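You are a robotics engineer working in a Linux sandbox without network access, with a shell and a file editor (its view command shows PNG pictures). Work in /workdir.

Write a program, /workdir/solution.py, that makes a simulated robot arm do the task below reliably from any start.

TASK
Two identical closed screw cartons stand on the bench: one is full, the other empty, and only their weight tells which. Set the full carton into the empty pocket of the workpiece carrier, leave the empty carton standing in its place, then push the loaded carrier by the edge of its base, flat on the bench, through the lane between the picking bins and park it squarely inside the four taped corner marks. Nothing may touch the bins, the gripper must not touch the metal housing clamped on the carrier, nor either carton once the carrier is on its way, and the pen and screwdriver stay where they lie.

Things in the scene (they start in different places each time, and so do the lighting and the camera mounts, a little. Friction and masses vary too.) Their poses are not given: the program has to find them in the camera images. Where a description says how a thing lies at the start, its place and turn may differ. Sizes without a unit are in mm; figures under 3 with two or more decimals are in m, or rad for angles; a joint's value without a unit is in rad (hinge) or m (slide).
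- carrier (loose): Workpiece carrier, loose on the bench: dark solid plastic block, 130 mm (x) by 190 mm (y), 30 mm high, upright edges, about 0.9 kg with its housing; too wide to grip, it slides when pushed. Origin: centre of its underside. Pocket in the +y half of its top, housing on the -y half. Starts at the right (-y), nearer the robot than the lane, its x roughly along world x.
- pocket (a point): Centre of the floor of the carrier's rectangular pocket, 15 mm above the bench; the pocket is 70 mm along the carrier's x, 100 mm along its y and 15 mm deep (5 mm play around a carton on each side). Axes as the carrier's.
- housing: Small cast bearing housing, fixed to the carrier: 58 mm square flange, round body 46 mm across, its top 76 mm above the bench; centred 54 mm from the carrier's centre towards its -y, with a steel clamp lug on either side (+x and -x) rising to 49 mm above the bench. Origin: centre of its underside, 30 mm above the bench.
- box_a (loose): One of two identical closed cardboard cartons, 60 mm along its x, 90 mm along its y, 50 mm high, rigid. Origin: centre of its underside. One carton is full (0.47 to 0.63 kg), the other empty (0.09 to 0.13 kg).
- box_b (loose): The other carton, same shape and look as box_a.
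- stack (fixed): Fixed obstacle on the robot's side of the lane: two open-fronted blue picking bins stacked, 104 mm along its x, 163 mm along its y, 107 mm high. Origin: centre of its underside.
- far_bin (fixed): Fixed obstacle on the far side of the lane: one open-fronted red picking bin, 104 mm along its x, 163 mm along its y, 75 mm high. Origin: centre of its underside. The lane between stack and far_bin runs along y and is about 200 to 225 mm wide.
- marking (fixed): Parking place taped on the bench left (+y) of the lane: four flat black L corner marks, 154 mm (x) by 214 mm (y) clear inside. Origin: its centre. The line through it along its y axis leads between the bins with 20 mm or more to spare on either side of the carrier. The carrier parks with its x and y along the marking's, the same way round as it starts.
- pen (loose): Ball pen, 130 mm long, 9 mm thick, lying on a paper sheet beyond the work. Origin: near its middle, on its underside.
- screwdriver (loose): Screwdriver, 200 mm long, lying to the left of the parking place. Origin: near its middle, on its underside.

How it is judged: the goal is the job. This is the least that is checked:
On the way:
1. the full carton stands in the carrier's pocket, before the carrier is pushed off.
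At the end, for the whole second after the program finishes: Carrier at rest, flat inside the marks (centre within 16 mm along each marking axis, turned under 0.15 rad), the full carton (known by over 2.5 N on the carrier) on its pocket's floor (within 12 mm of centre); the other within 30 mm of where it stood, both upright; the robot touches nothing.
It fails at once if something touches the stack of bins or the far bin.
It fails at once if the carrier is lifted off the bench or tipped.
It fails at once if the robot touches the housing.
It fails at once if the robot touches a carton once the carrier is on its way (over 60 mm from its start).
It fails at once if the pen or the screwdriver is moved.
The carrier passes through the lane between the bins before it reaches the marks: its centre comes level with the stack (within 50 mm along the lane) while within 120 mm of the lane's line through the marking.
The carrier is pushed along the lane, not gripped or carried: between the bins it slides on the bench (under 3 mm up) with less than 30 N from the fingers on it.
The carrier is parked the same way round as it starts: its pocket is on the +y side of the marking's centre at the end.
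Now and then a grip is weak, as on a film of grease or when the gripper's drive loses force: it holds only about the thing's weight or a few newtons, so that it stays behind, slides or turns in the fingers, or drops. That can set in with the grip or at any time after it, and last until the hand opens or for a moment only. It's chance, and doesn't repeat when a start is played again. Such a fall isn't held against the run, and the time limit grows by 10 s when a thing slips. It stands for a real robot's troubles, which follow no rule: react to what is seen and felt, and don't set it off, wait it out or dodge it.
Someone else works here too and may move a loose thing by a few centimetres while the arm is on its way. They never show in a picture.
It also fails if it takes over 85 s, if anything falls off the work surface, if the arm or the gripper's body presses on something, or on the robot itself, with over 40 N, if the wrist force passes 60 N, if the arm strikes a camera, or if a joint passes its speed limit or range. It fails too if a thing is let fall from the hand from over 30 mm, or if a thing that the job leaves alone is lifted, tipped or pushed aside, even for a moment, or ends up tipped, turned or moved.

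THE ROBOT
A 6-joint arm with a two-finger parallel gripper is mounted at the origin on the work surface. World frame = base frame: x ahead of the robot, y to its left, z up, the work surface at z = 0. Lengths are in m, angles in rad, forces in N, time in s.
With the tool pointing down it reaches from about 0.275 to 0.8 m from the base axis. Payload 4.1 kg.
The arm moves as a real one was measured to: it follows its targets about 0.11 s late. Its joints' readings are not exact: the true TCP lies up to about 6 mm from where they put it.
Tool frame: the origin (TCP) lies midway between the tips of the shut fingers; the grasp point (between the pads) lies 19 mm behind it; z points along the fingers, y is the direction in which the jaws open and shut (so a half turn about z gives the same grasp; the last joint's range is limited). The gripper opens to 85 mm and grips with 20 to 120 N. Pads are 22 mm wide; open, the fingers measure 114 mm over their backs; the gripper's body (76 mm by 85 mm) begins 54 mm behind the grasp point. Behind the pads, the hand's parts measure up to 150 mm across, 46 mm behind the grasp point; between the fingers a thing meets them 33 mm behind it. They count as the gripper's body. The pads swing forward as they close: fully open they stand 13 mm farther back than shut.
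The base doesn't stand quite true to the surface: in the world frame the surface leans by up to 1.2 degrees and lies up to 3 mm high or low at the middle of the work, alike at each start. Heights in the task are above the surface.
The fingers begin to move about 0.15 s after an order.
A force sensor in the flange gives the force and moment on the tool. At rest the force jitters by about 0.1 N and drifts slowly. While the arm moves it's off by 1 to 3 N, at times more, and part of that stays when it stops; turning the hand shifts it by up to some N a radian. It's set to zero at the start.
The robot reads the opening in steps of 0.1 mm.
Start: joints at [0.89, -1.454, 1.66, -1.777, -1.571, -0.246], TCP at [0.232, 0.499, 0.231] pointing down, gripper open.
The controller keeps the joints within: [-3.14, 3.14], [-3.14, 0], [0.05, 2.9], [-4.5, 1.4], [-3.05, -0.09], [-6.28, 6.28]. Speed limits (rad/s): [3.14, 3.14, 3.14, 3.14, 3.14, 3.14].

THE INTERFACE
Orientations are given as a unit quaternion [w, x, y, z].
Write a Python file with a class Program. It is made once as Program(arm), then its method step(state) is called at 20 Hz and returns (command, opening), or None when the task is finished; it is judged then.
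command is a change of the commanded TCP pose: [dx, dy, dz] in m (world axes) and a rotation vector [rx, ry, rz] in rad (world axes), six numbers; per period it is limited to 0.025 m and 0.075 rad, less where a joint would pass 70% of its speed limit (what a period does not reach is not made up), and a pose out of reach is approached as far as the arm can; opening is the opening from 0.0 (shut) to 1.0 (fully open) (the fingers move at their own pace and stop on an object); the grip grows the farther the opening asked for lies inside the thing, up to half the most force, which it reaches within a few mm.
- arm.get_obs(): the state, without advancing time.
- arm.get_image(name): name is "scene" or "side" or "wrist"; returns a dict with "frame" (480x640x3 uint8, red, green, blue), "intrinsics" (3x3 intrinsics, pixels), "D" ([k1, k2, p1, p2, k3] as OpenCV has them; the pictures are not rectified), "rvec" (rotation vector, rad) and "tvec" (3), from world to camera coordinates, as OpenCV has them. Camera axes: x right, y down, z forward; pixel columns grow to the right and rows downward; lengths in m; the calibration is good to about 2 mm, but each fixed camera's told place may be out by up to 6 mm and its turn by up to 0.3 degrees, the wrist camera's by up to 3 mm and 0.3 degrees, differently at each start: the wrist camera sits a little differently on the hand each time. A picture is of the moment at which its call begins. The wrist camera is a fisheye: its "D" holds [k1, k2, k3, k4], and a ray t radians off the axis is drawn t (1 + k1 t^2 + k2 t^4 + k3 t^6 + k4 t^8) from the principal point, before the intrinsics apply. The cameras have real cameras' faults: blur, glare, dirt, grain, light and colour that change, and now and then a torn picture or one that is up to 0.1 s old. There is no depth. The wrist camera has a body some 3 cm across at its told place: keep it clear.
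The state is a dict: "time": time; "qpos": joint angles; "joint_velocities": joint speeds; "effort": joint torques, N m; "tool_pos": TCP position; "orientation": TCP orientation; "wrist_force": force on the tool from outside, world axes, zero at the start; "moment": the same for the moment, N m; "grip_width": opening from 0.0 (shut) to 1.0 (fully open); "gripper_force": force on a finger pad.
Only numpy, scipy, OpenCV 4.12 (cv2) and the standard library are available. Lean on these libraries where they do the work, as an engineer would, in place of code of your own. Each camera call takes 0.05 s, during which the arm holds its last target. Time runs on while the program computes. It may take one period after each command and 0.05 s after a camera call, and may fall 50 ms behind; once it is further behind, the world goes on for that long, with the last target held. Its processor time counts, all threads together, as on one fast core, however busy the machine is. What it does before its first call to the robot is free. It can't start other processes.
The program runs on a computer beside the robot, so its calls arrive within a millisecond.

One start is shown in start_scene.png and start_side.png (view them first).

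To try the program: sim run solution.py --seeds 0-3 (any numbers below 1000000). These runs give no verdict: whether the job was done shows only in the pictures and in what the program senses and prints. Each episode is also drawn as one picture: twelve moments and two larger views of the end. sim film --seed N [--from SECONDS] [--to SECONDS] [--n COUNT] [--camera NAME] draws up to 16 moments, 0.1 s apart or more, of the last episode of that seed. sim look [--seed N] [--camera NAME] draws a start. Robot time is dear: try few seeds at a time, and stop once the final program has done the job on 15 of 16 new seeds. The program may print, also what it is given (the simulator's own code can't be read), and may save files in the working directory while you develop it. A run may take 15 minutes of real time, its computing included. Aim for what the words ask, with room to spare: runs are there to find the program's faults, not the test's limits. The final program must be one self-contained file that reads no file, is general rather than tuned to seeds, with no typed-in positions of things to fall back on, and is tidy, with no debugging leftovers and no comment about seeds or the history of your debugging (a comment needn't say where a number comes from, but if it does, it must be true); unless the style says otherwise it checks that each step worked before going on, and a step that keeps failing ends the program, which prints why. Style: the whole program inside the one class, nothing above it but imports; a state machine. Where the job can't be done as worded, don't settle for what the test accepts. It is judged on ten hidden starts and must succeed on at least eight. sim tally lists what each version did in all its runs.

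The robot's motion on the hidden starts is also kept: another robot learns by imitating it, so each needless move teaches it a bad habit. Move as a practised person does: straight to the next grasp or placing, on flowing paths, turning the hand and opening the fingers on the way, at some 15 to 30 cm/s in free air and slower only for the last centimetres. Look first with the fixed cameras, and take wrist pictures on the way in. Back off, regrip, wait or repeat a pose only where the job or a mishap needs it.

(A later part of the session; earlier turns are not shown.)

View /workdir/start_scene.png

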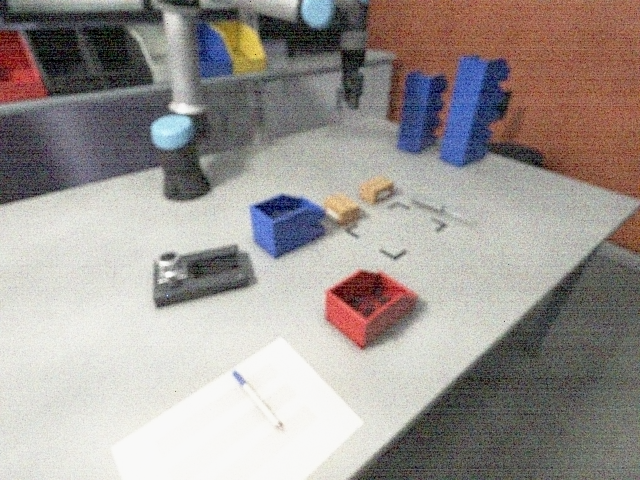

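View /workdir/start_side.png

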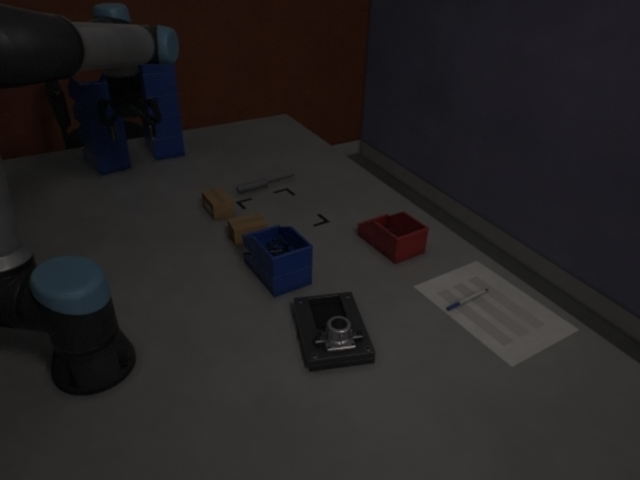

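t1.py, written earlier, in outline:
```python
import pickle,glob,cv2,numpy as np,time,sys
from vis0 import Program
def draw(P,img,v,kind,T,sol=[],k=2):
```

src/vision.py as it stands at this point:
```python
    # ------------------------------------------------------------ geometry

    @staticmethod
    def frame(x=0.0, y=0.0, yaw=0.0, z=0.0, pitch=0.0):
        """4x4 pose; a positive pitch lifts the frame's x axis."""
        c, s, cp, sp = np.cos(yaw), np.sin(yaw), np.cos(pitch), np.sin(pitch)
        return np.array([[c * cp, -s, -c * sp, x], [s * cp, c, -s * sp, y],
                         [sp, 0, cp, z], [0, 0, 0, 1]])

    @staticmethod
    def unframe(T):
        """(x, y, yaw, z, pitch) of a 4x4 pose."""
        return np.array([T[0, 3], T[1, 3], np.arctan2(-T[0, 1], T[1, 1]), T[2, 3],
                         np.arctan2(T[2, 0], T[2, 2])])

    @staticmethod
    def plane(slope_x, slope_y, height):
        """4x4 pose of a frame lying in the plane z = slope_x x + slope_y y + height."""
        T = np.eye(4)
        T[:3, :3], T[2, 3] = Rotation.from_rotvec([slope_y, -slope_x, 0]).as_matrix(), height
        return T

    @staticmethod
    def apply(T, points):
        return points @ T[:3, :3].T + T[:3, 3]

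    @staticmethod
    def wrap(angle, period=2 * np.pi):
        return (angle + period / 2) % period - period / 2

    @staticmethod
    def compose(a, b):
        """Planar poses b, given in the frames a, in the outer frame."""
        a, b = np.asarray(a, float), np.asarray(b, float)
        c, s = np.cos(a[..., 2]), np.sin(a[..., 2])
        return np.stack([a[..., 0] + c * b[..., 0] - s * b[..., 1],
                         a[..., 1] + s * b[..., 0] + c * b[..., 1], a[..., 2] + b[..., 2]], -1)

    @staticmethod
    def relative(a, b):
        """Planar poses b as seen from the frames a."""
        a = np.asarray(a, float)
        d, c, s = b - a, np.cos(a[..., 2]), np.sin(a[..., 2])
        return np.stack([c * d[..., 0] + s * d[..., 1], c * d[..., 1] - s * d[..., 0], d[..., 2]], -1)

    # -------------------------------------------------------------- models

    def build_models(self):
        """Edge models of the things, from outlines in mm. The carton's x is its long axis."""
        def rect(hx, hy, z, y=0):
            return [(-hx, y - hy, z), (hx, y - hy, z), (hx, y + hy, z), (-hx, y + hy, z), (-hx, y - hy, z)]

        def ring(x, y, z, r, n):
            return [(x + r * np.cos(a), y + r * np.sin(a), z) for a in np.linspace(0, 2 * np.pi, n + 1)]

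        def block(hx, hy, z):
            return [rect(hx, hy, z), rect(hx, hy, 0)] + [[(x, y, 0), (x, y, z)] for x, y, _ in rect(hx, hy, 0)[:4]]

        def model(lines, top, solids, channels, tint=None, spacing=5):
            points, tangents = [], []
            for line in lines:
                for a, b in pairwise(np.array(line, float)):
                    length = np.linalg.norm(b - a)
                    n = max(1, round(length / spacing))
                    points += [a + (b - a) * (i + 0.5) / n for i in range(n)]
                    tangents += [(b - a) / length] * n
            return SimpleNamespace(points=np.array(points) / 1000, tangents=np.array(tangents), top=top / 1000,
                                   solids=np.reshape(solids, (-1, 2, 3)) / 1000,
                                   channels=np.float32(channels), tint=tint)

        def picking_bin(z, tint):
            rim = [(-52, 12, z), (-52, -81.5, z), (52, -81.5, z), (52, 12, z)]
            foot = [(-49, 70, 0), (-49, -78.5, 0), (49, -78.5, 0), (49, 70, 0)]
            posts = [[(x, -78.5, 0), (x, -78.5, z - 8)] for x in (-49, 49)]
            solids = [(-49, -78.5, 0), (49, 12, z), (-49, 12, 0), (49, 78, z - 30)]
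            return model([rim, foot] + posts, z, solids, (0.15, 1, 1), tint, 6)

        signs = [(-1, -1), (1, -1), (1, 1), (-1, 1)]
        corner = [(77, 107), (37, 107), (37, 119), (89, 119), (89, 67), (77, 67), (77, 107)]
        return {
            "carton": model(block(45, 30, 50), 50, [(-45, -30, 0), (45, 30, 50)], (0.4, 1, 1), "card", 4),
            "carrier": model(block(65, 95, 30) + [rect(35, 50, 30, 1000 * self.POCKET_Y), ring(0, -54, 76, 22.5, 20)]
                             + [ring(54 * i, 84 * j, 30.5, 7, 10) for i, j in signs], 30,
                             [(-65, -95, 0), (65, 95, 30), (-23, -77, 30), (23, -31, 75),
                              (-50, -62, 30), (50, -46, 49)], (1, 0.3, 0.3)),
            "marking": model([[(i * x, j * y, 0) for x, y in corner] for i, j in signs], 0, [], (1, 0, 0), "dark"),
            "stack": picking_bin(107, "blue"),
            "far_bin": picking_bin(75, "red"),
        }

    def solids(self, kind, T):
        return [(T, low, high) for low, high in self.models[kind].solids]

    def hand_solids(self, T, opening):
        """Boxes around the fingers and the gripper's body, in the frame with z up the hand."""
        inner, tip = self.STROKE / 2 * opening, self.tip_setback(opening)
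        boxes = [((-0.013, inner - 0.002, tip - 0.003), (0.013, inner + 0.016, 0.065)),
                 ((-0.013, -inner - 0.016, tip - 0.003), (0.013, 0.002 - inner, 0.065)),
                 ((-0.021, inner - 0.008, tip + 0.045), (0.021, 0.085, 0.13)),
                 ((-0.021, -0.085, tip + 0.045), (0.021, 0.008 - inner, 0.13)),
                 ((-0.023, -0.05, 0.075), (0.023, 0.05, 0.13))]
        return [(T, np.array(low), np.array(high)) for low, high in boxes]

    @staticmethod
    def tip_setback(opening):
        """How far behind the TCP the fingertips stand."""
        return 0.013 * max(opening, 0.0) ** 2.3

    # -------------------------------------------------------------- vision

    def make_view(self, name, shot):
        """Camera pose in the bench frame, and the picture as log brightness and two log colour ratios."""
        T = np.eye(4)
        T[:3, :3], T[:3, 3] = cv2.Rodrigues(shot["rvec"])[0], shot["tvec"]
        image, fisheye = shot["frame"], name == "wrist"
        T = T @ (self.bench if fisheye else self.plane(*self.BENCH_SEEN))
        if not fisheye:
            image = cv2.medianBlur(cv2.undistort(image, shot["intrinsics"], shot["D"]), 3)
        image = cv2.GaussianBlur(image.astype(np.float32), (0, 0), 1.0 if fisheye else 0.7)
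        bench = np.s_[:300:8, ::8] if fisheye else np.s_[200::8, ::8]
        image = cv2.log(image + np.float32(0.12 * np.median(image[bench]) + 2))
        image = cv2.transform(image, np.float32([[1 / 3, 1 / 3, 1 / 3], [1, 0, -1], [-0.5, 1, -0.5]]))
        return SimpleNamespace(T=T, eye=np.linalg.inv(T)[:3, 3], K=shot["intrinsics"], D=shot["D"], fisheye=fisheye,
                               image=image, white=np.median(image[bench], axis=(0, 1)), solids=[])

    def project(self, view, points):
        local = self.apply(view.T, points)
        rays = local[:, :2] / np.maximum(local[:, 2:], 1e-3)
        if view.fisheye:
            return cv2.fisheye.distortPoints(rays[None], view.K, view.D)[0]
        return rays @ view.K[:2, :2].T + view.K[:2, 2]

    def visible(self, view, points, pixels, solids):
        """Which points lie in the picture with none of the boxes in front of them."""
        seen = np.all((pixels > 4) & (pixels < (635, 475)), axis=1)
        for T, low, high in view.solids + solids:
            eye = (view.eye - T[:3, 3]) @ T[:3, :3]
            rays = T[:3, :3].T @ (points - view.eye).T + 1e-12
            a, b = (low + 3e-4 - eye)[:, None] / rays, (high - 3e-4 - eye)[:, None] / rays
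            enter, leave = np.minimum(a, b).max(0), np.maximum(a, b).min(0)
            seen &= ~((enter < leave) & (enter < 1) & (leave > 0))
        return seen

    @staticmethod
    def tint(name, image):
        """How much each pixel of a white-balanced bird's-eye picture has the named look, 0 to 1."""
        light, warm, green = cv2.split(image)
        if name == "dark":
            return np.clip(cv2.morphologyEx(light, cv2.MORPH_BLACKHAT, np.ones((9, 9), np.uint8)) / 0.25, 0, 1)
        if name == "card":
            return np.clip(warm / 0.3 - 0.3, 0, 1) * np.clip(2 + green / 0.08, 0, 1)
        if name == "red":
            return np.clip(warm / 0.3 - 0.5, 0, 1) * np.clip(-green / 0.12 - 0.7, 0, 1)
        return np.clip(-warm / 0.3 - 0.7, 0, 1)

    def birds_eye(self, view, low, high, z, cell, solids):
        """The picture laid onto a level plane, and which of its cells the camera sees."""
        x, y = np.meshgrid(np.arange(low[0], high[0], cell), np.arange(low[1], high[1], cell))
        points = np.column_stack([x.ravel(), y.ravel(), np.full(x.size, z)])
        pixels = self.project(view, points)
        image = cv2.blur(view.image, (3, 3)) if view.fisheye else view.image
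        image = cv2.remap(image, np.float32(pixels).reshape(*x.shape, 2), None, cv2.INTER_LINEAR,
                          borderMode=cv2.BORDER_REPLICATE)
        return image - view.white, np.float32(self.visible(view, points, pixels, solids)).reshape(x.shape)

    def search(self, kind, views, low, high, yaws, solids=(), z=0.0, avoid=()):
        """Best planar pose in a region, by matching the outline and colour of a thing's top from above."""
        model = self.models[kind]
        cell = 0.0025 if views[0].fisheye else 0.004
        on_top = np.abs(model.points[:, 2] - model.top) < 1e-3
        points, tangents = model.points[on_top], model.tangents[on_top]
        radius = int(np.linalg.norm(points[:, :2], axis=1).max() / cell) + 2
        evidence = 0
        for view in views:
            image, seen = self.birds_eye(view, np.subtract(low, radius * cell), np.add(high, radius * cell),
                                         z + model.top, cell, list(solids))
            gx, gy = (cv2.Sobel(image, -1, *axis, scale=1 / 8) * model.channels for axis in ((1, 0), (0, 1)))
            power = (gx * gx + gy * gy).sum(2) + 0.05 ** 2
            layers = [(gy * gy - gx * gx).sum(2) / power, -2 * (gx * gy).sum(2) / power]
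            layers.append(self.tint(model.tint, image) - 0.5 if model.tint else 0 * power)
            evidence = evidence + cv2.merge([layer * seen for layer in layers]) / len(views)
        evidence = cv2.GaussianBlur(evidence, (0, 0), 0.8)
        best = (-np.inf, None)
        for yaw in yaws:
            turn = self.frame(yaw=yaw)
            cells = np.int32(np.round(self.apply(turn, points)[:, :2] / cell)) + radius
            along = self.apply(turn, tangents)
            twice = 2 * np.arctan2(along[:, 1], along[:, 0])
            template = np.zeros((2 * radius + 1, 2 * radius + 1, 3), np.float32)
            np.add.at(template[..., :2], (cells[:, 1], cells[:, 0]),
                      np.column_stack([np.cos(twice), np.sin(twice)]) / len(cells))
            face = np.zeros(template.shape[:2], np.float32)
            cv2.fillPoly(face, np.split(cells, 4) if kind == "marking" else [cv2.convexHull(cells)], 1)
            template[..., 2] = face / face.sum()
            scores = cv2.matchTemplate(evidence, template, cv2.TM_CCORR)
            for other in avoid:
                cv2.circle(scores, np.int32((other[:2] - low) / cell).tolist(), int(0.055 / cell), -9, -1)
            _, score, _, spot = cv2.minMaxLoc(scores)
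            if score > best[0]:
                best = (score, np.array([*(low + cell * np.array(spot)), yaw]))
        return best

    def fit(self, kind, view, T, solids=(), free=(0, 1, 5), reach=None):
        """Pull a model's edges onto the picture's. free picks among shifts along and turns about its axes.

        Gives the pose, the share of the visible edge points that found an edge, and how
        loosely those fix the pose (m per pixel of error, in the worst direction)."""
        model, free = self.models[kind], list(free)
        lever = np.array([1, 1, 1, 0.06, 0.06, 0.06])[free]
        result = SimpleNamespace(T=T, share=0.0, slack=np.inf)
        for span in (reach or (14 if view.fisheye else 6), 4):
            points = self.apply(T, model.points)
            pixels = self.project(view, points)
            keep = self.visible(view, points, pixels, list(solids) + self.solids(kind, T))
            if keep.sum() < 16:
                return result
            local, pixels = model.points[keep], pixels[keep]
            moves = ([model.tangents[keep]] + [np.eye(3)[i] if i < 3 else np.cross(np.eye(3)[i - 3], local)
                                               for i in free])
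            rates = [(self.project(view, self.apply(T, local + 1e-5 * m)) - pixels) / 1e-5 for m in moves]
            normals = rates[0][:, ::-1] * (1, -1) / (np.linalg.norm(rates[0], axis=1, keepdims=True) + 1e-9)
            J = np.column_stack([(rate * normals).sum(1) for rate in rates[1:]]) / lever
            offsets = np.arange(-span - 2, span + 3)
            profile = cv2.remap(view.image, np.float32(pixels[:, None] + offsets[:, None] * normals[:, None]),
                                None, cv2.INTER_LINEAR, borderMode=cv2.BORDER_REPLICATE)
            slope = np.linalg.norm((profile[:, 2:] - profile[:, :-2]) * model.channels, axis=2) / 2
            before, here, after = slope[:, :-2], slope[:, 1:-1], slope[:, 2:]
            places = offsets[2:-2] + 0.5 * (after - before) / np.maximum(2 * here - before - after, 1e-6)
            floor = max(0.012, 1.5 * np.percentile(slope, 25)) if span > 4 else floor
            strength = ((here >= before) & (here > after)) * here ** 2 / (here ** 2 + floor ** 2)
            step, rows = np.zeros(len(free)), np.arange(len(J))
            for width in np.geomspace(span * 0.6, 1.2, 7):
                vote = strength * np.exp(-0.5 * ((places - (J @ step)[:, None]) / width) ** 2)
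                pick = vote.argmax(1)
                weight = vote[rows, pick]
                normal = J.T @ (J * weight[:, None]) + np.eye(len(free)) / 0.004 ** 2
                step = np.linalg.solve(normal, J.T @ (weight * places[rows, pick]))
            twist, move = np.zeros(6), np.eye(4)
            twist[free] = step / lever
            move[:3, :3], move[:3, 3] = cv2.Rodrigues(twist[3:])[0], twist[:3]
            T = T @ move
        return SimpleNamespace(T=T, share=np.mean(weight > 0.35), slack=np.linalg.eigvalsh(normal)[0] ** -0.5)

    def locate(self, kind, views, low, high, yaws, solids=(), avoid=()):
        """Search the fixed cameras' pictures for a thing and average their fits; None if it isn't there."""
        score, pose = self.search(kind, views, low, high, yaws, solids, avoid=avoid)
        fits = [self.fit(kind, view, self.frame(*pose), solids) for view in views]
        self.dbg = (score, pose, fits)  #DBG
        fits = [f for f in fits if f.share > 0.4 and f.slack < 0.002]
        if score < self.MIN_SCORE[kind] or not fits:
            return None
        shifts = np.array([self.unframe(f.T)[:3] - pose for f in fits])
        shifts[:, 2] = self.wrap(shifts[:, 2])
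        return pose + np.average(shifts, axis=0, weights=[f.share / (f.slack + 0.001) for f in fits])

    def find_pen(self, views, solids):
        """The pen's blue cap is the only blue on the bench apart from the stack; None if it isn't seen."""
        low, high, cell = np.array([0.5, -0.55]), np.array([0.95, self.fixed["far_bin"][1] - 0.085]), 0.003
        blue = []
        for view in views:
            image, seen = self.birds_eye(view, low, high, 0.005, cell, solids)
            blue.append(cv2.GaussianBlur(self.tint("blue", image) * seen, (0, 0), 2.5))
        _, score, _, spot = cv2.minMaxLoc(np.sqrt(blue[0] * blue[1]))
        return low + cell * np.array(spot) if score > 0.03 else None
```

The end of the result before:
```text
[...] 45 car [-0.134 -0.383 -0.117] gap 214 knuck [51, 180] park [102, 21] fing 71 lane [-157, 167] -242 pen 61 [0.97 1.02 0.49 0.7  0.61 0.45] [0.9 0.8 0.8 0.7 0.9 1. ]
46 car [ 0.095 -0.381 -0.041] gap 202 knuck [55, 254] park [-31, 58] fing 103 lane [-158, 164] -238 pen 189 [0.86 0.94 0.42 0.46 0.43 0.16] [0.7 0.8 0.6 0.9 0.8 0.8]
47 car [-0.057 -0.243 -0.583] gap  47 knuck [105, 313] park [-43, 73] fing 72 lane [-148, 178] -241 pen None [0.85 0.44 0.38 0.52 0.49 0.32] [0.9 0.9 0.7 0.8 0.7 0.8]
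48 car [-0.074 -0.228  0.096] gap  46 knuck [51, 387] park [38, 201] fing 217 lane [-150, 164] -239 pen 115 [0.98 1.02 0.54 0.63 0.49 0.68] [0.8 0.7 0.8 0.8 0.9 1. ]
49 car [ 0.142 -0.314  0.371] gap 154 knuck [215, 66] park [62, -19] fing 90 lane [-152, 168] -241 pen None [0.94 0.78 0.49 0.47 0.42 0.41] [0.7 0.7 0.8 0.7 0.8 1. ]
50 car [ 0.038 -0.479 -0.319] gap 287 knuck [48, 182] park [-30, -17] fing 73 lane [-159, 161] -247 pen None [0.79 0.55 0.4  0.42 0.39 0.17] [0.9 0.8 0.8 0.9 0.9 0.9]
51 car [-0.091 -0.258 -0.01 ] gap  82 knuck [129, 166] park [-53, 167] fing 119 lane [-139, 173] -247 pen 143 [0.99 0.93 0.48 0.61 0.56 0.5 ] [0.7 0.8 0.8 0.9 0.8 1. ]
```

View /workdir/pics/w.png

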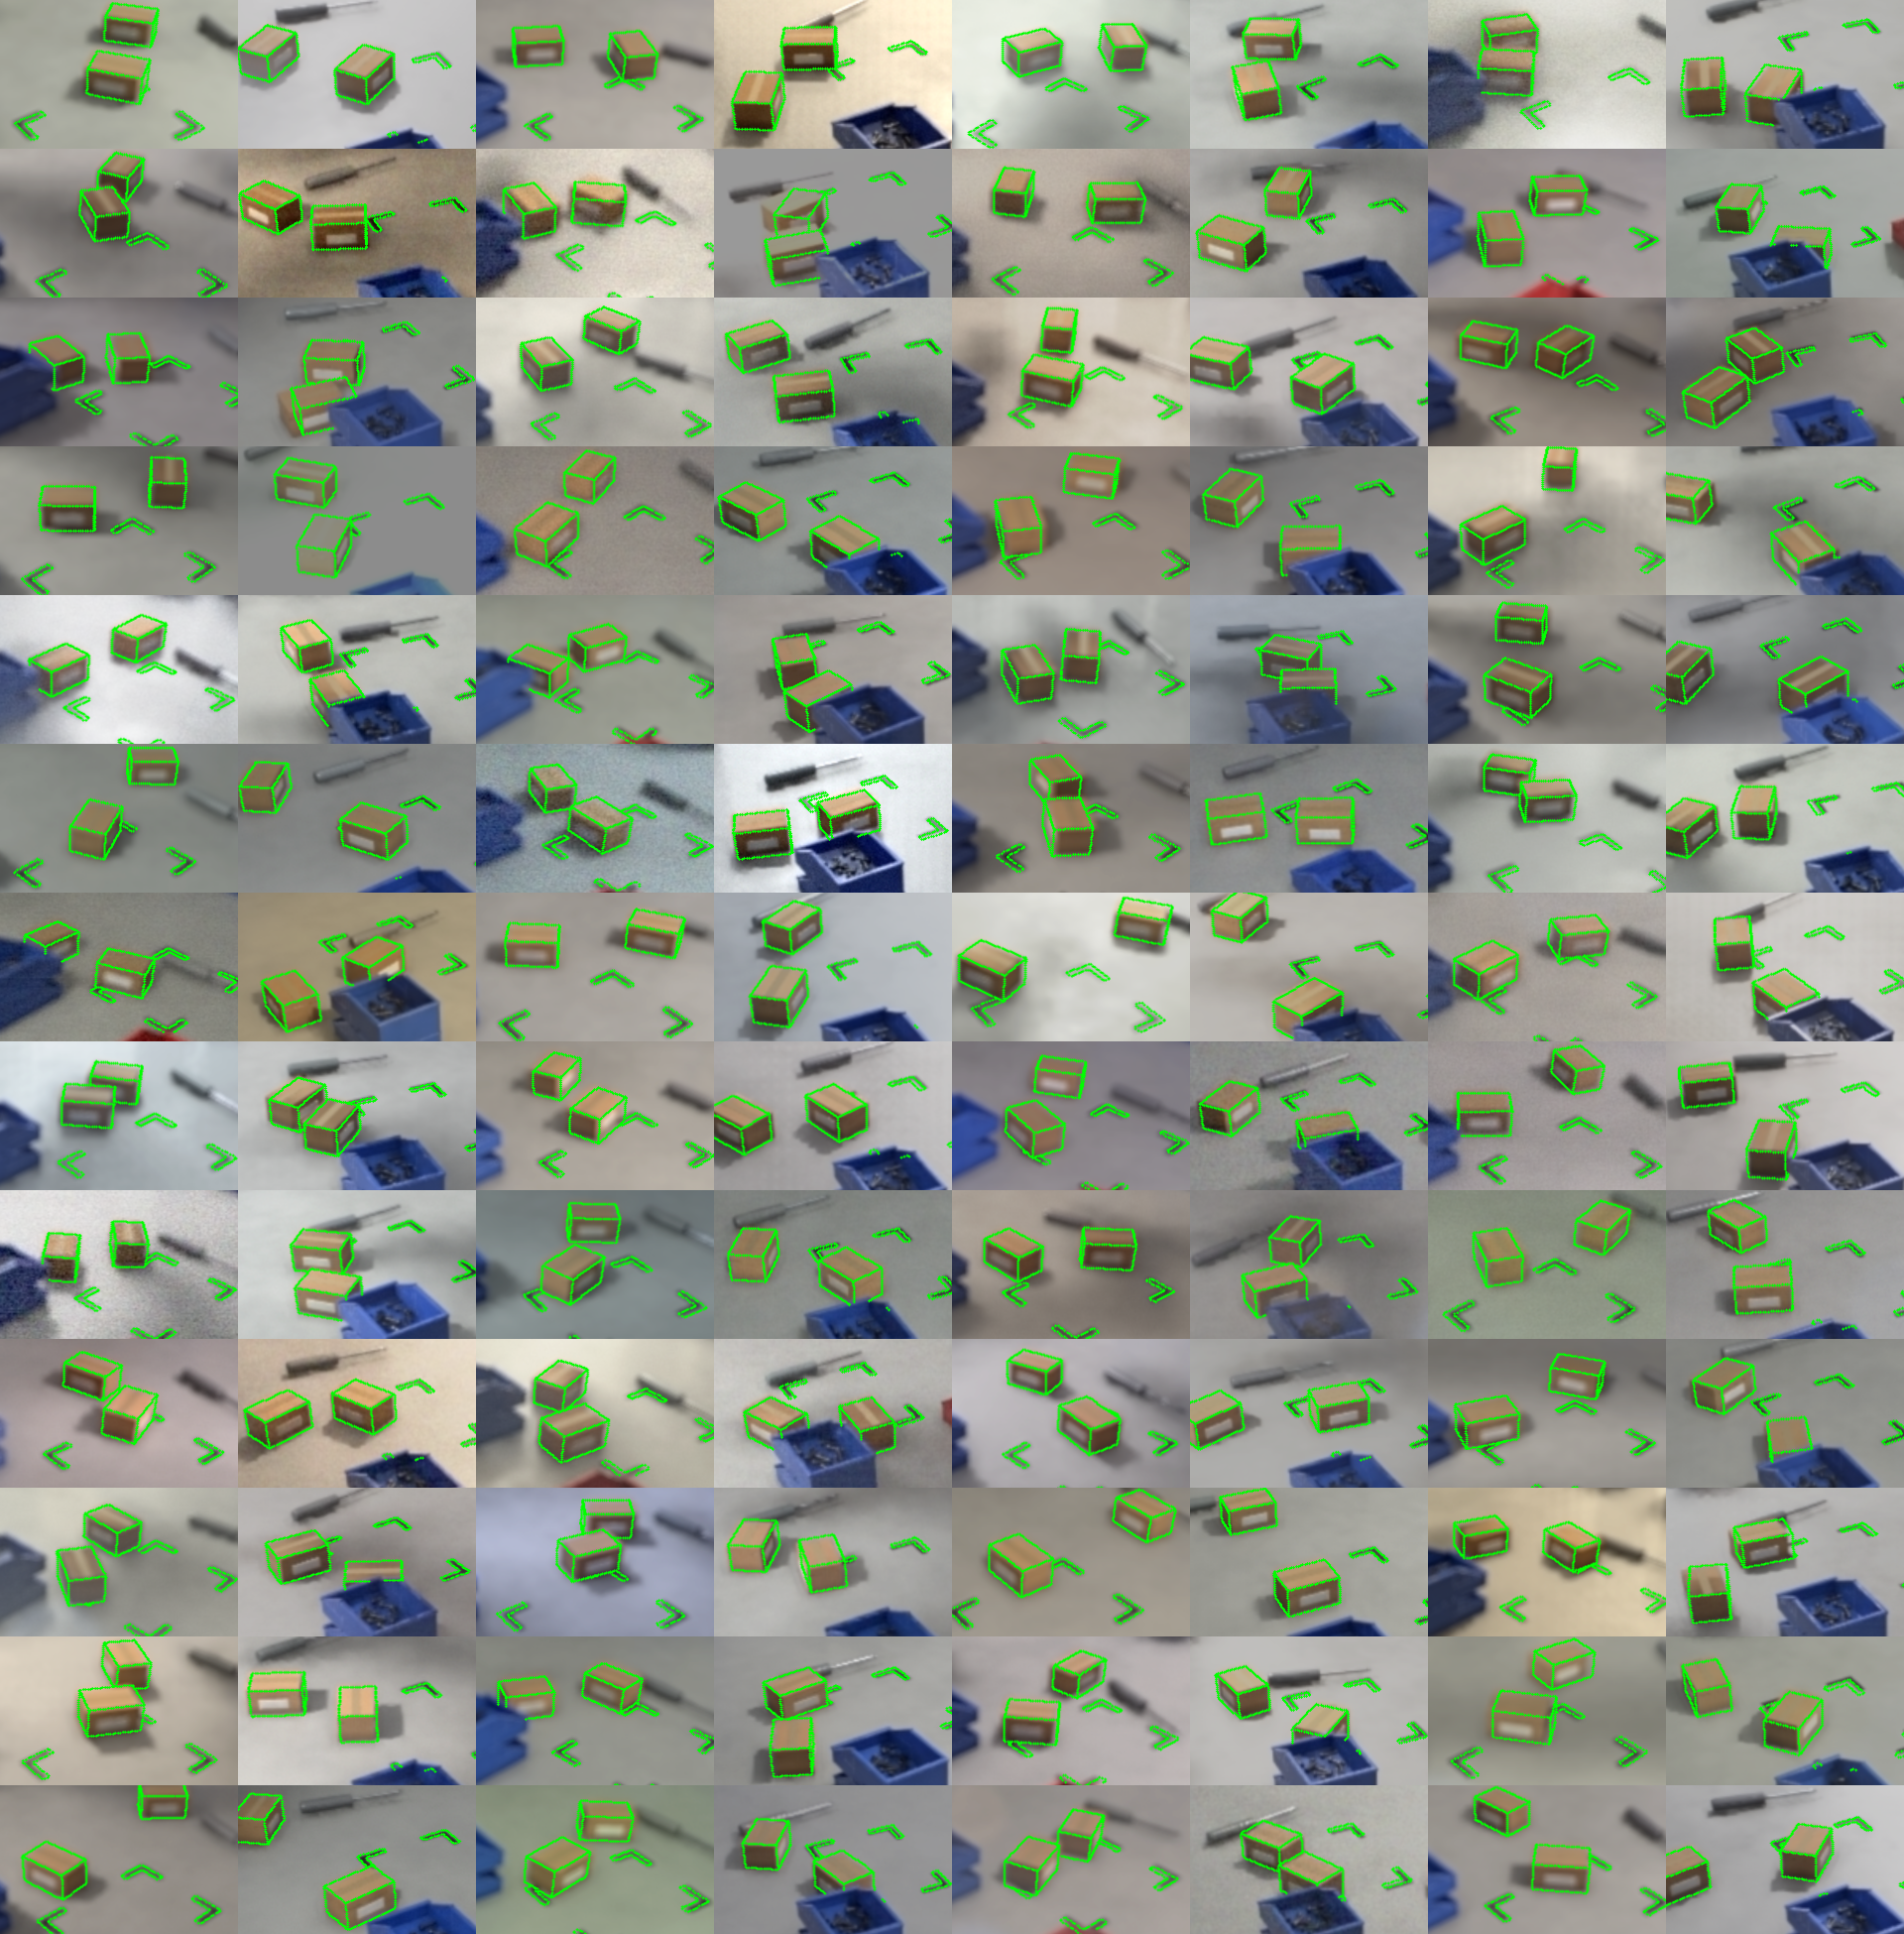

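```bash
cd /workdir; cat > t4.py <<'E'
from t1 import *
PD=[pickle.load(open(f,'rb')) for f in sorted(glob.glob('d/p*.pkl'))]
d=PD[1]
V=[P.make_view(n,d['fixed'][n]) for n in('scene','side')];o,sol=scan(P,V,False)
v=P.make_view('wrist',d['im'][2][1]);q=o['stack']+(.004,.004,0)
T=P.fit('stack',v,P.frame(*q)).T;print(P.unframe(T),o['stack'])
def rect(v,img,T,axis,val):
    a=np.arange(-.1,.11,.0004);b=np.arange(.13,-.02,-.0004);A,B=np.meshgrid(a,b)
    pts=np.stack([A*0+val,A,B],-1) if axis==0 else np.stack([A,A*0+val,B],-1)
    u=np.float32(P.project(v,P.apply(T,pts.reshape(-1,3)))).reshape(*A.shape,2)
    r=cv2.remap(img[:,:,::-1].copy(),u,None,cv2.INTER_CUBIC);r=np.uint8(255*(r/255.)**.6)
    r[25::50,::4]=(0,255,0);r[::4,::50]=(0,255,0);return r
ims=[rect(v,d['im'][2][1]['frame'],T,0,.049)]
for j in(0,1): ims.append(rect(P.make_view('wrist',d['im'][j][1]),d['im'][j][1]['frame'],T,1,.078))
G=[pickle.load(open(f,'rb')) for f in sorted(glob.glob('d/g*.pkl'))];L=pickle.load(open('d/layouts.pk','rb'))
for i,n,s in((0,'scene',.049),(6,'scene',.049),(0,'side',-.049)):
    ims.append(rect(P.make_view(n,G[i][n]),G[i][n]['frame'],P.frame(*L[i]['stack']),0,s))
pen=[]
for i in(7,12,16,17,18,30,34,36):
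    r=[]
    for n in('scene','side'):
        v=P.make_view(n,G[i][n]);c=P.project(v,np.array([[.76,-.22,0]]))[0];r.append(cv2.getRectSubPix(G[i][n]['frame'][:,:,::-1].copy(),(196,160),tuple(c)))
    pen.append(np.vstack(r))
pen=np.hstack(pen);top=np.vstack([np.hstack(ims[:3]),np.hstack(ims[3:])])
cv2.imwrite('pics/w.png',np.vstack([top[:,:1568],pen]))
E
OMP_NUM_THREADS=1 python3 t4.py
```

View /workdir/pics/w.png

```text
[ 0.441  0.086 -0.087  0.     0.   ] [ 0.438  0.084 -0.077]
```

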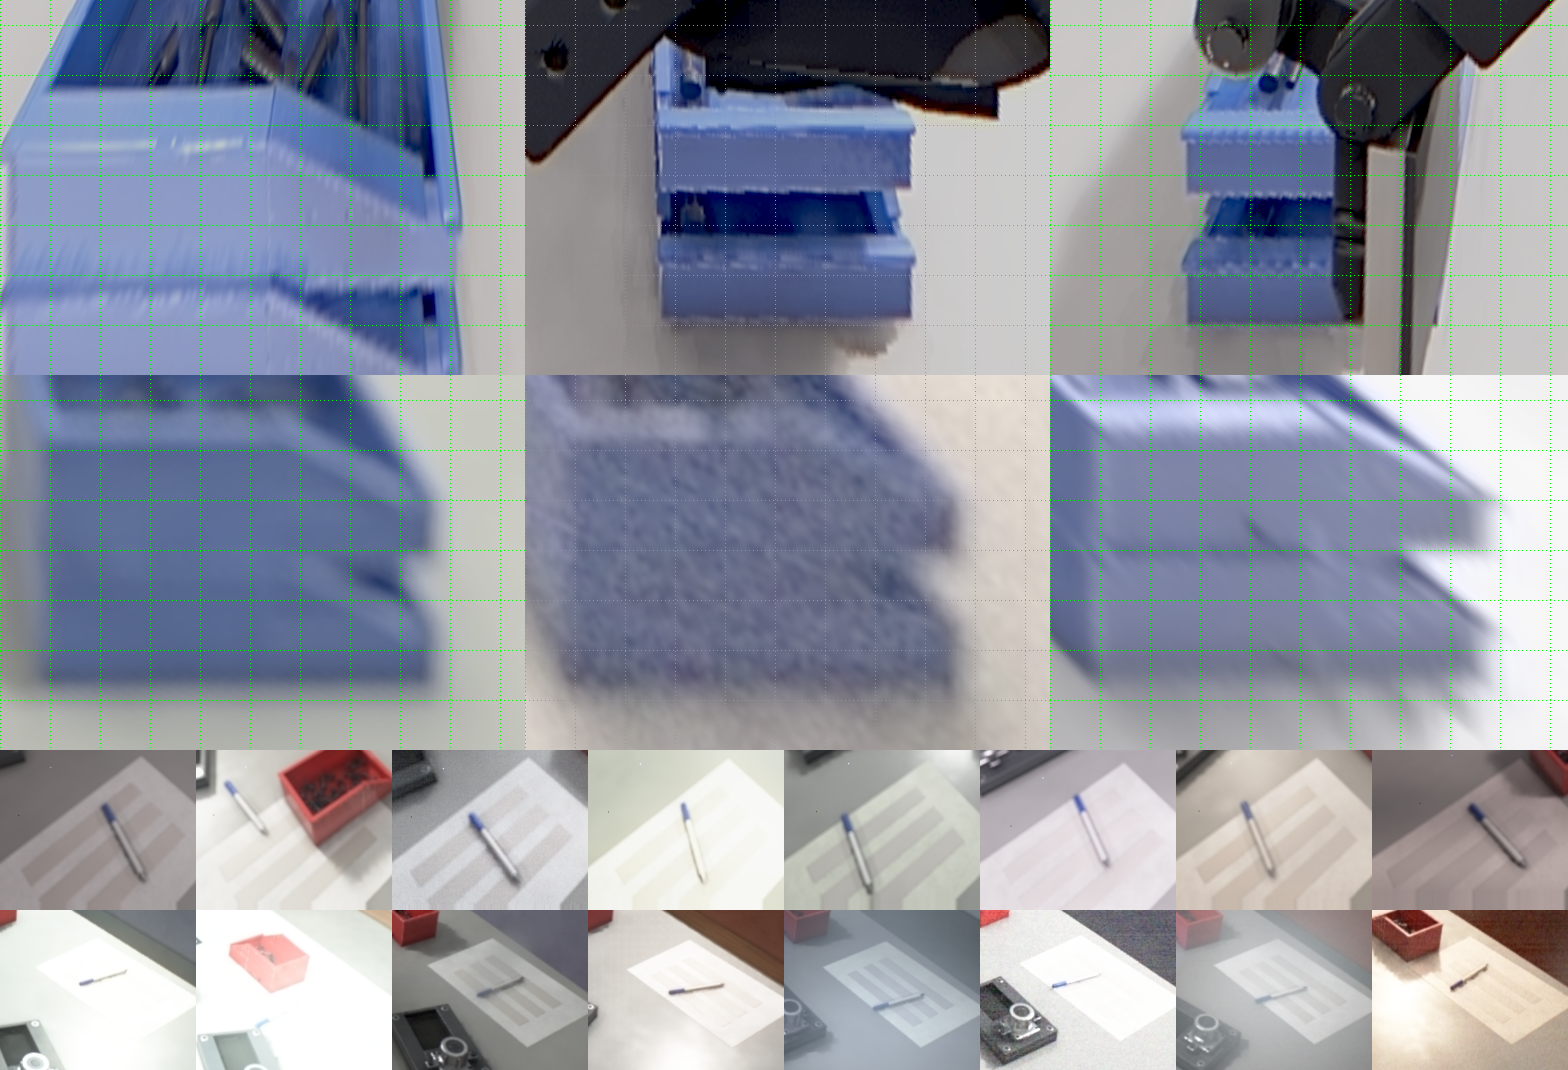

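```bash
cd /workdir; cat > t5.py <<'E'
from t1 import *
from scipy.spatial.transform import Rotation
G=[pickle.load(open(f,'rb')) for f in sorted(glob.glob('d/g0*.pkl'))];ims=[]
for i in(5,7,3):
    d=G[i];o=d['obs'];R=Rotation.from_quat(o['orientation'],scalar_first=True).as_matrix()
    A,B=np.meshgrid(np.arange(-.1,.1,.0004),np.arange(.15,-.01,-.0004))
    p=(np.stack([A*0,A,-B],-1).reshape(-1,3)@R.T+o['tool_pos']);s=d['side']
    u=np.float32(cv2.projectPoints(p,s['rvec'],s['tvec'],s['intrinsics'],s['D'])[0]).reshape(*A.shape,2)
    r=cv2.remap(s['frame'][:,:,::-1].copy(),u,None,cv2.INTER_CUBIC);r=np.uint8(255*(r/255.)**.6)
    r[25::50,::4]=(0,255,0);r[::4,::50]=(0,255,0);ims.append(r)
cv2.imwrite('pics/w.png',np.hstack(ims))
E
python3 t5.py
```

View /workdir/pics/w.png

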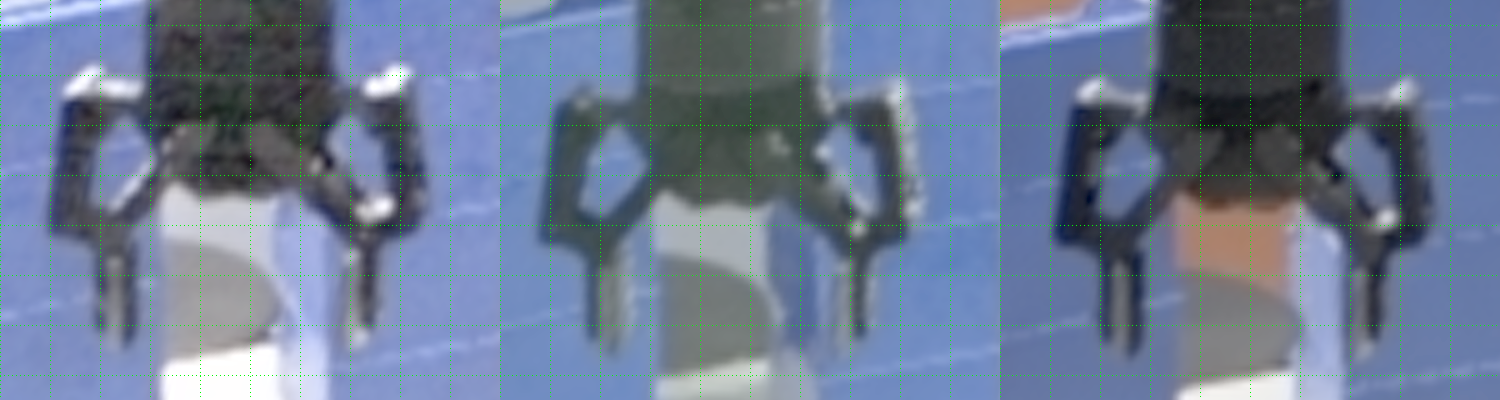

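```bash
cd /workdir; python3 - <<'E'
s=open('src/vision.py').read()
s=s.replace('for x, y in corner] for i, j in signs]','for x, y in corner[::i * j]] for i, j in signs]')
s=s.replace('''            slope = np.linalg.norm((profile[:, 2:] - profile[:, :-2]) * model.channels, axis=2) / 2
''','''            change = (profile[:, 2:] - profile[:, :-2]) * model.channels / 2
            slope = np.maximum(change[..., 0], 0) if kind == "marking" else np.linalg.norm(change, axis=2)
''').replace('change[..., 0], 0)','-change[..., 0], 0)')
a=s.index('    def find_pen')
s=s[:a]+'''    def find_pen(self, views, solids):
        """Pose of the pen, from its cap, the one small blue spot before the far bin; None if it isn't seen."""
        x, y, _ = self.poses["far_bin"]
        low, high, cell = np.array([x - 0.17, y - 0.55]), np.array([x + 0.08, y - 0.095]), 0.003
        blue = 0
        for view in views:
            image, seen = self.birds_eye(view, low, high, 0.005, cell, solids)
            spot = cv2.morphologyEx(cv2.GaussianBlur(image[..., 1], (0, 0), 1), cv2.MORPH_BLACKHAT,
                                    np.ones((11, 11), np.uint8))
            blue = blue + cv2.GaussianBlur(np.minimum(spot, -image[..., 1]).clip(0, 0.6) * seen, (0, 0), 2.5)
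        _, score, _, cap = cv2.minMaxLoc(blue)
        self.dbg = score  #DBG
        return np.array([*(low + cell * np.array(cap) + (0.05, 0)), 0.0]) if score > 0.1 else None
'''
open('src/vision.py','w').write(s)
E
cat src/head0.py src/vision.py > vis0.py; sed -i 's/P.fixed=out/P.poses=out/' t1.py
cat > t6.py <<'E'
from t1 import *
D=[pickle.load(open(f,'rb')) for f in sorted(glob.glob('d/g*.pkl'))]+[pickle.load(open(f,'rb'))['fixed'] for f in sorted(glob.glob('d/p*.pkl'))]
L=[]
for i,d in enumerate(D):
    V=[P.make_view(n,d[n]) for n in('scene','side')]
    o,sol=scan(P,V,False);s=P.dbg;L.append(o);print(i,o['pen'],'%.2f'%s,'%.2f'%P.fit('marking',V[0],P.frame(*o['marking']),sol).share,end=' | ' if i%3<2 else '\n')
pickle.dump(L,open('d/layouts.pk','wb'))
E
OMP_NUM_THREADS=1 python3 t6.py
```

```text
0 [ 0.767 -0.238  0.   ] 0.36 0.38 | 1 [ 0.739 -0.206  0.   ] 0.29 0.38 | 2 [ 0.758 -0.221  0.   ] 0.43 0.36
3 [ 0.795 -0.212  0.   ] 0.33 0.36 | 4 [ 0.745 -0.203  0.   ] 0.37 0.48 | 5 [ 0.808 -0.247  0.   ] 0.34 0.39
6 [ 0.814 -0.176  0.   ] 0.35 0.50 | 7 [ 0.803 -0.192  0.   ] 0.23 0.36 | 8 [ 0.745 -0.259  0.   ] 0.29 0.49
9 [ 0.755 -0.213  0.   ] 0.40 0.47 | 10 [ 0.777 -0.189  0.   ] 0.29 0.43 | 11 [ 0.751 -0.215  0.   ] 0.34 0.42
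12 [ 0.674 -0.269  0.   ] 0.21 0.42 | 13 [ 0.805 -0.269  0.   ] 0.36 0.50 | 14 [ 0.756 -0.168  0.   ] 0.31 0.48
15 [ 0.79  -0.218  0.   ] 0.29 0.46 | 16 [ 0.786 -0.228  0.   ] 0.27 0.47 | 17 [ 0.787 -0.209  0.   ] 0.13 0.48
18 [ 0.767 -0.26   0.   ] 0.23 0.47 | 19 [ 0.739 -0.197  0.   ] 0.36 0.33 | 20 [ 0.773 -0.213  0.   ] 0.34 0.47
21 [ 0.801 -0.201  0.   ] 0.40 0.45 | 22 [ 0.766 -0.233  0.   ] 0.34 0.41 | 23 [ 0.781 -0.198  0.   ] 0.27 0.35
24 [ 0.762 -0.241  0.   ] 0.36 0.59 | 25 [ 0.779 -0.177  0.   ] 0.34 0.36 | 26 [ 0.752 -0.212  0.   ] 0.27 0.31
27 [ 0.744 -0.219  0.   ] 0.24 0.44 | 28 [ 0.77 -0.21  0.  ] 0.42 0.44 | 29 [ 0.747 -0.268  0.   ] 0.38 0.49
30 [ 0.778 -0.195  0.   ] 0.31 0.44 | 31 [ 0.751 -0.19   0.   ] 0.27 0.35 | 32 [ 0.746 -0.183  0.   ] 0.41 0.39
33 [ 0.773 -0.182  0.   ] 0.25 0.38 | 34 [ 0.758 -0.239  0.   ] 0.18 0.41 | 35 [ 0.75  -0.178  0.   ] 0.29 0.39
36 [ 0.795 -0.199  0.   ] 0.25 0.48 | 37 [ 0.748 -0.225  0.   ] 0.35 0.36 | 38 [ 0.801 -0.208  0.   ] 0.39 0.49
39 [ 0.757 -0.183  0.   ] 0.40 0.39 | 40 [ 0.815 -0.224  0.   ] 0.21 0.30 | 41 [ 0.788 -0.227  0.   ] 0.37 0.41
42 [ 0.784 -0.239  0.   ] 0.35 0.35 | 43 [ 0.775 -0.244  0.   ] 0.28 0.47 | 44 [ 0.746 -0.22   0.   ] 0.51 0.47
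45 [ 0.738 -0.196  0.   ] 0.45 0.47 | 46 [ 0.801 -0.234  0.   ] 0.29 0.32 | 47 [ 0.803 -0.24   0.   ] 0.15 0.47
48 [ 0.757 -0.206  0.   ] 0.42 0.46 | 49 [ 0.778 -0.172  0.   ] 0.28 0.39 | 50 [ 0.781 -0.211  0.   ] 0.21 0.48
51 [ 0.78  -0.198  0.   ] 0.24 0.50 |
```

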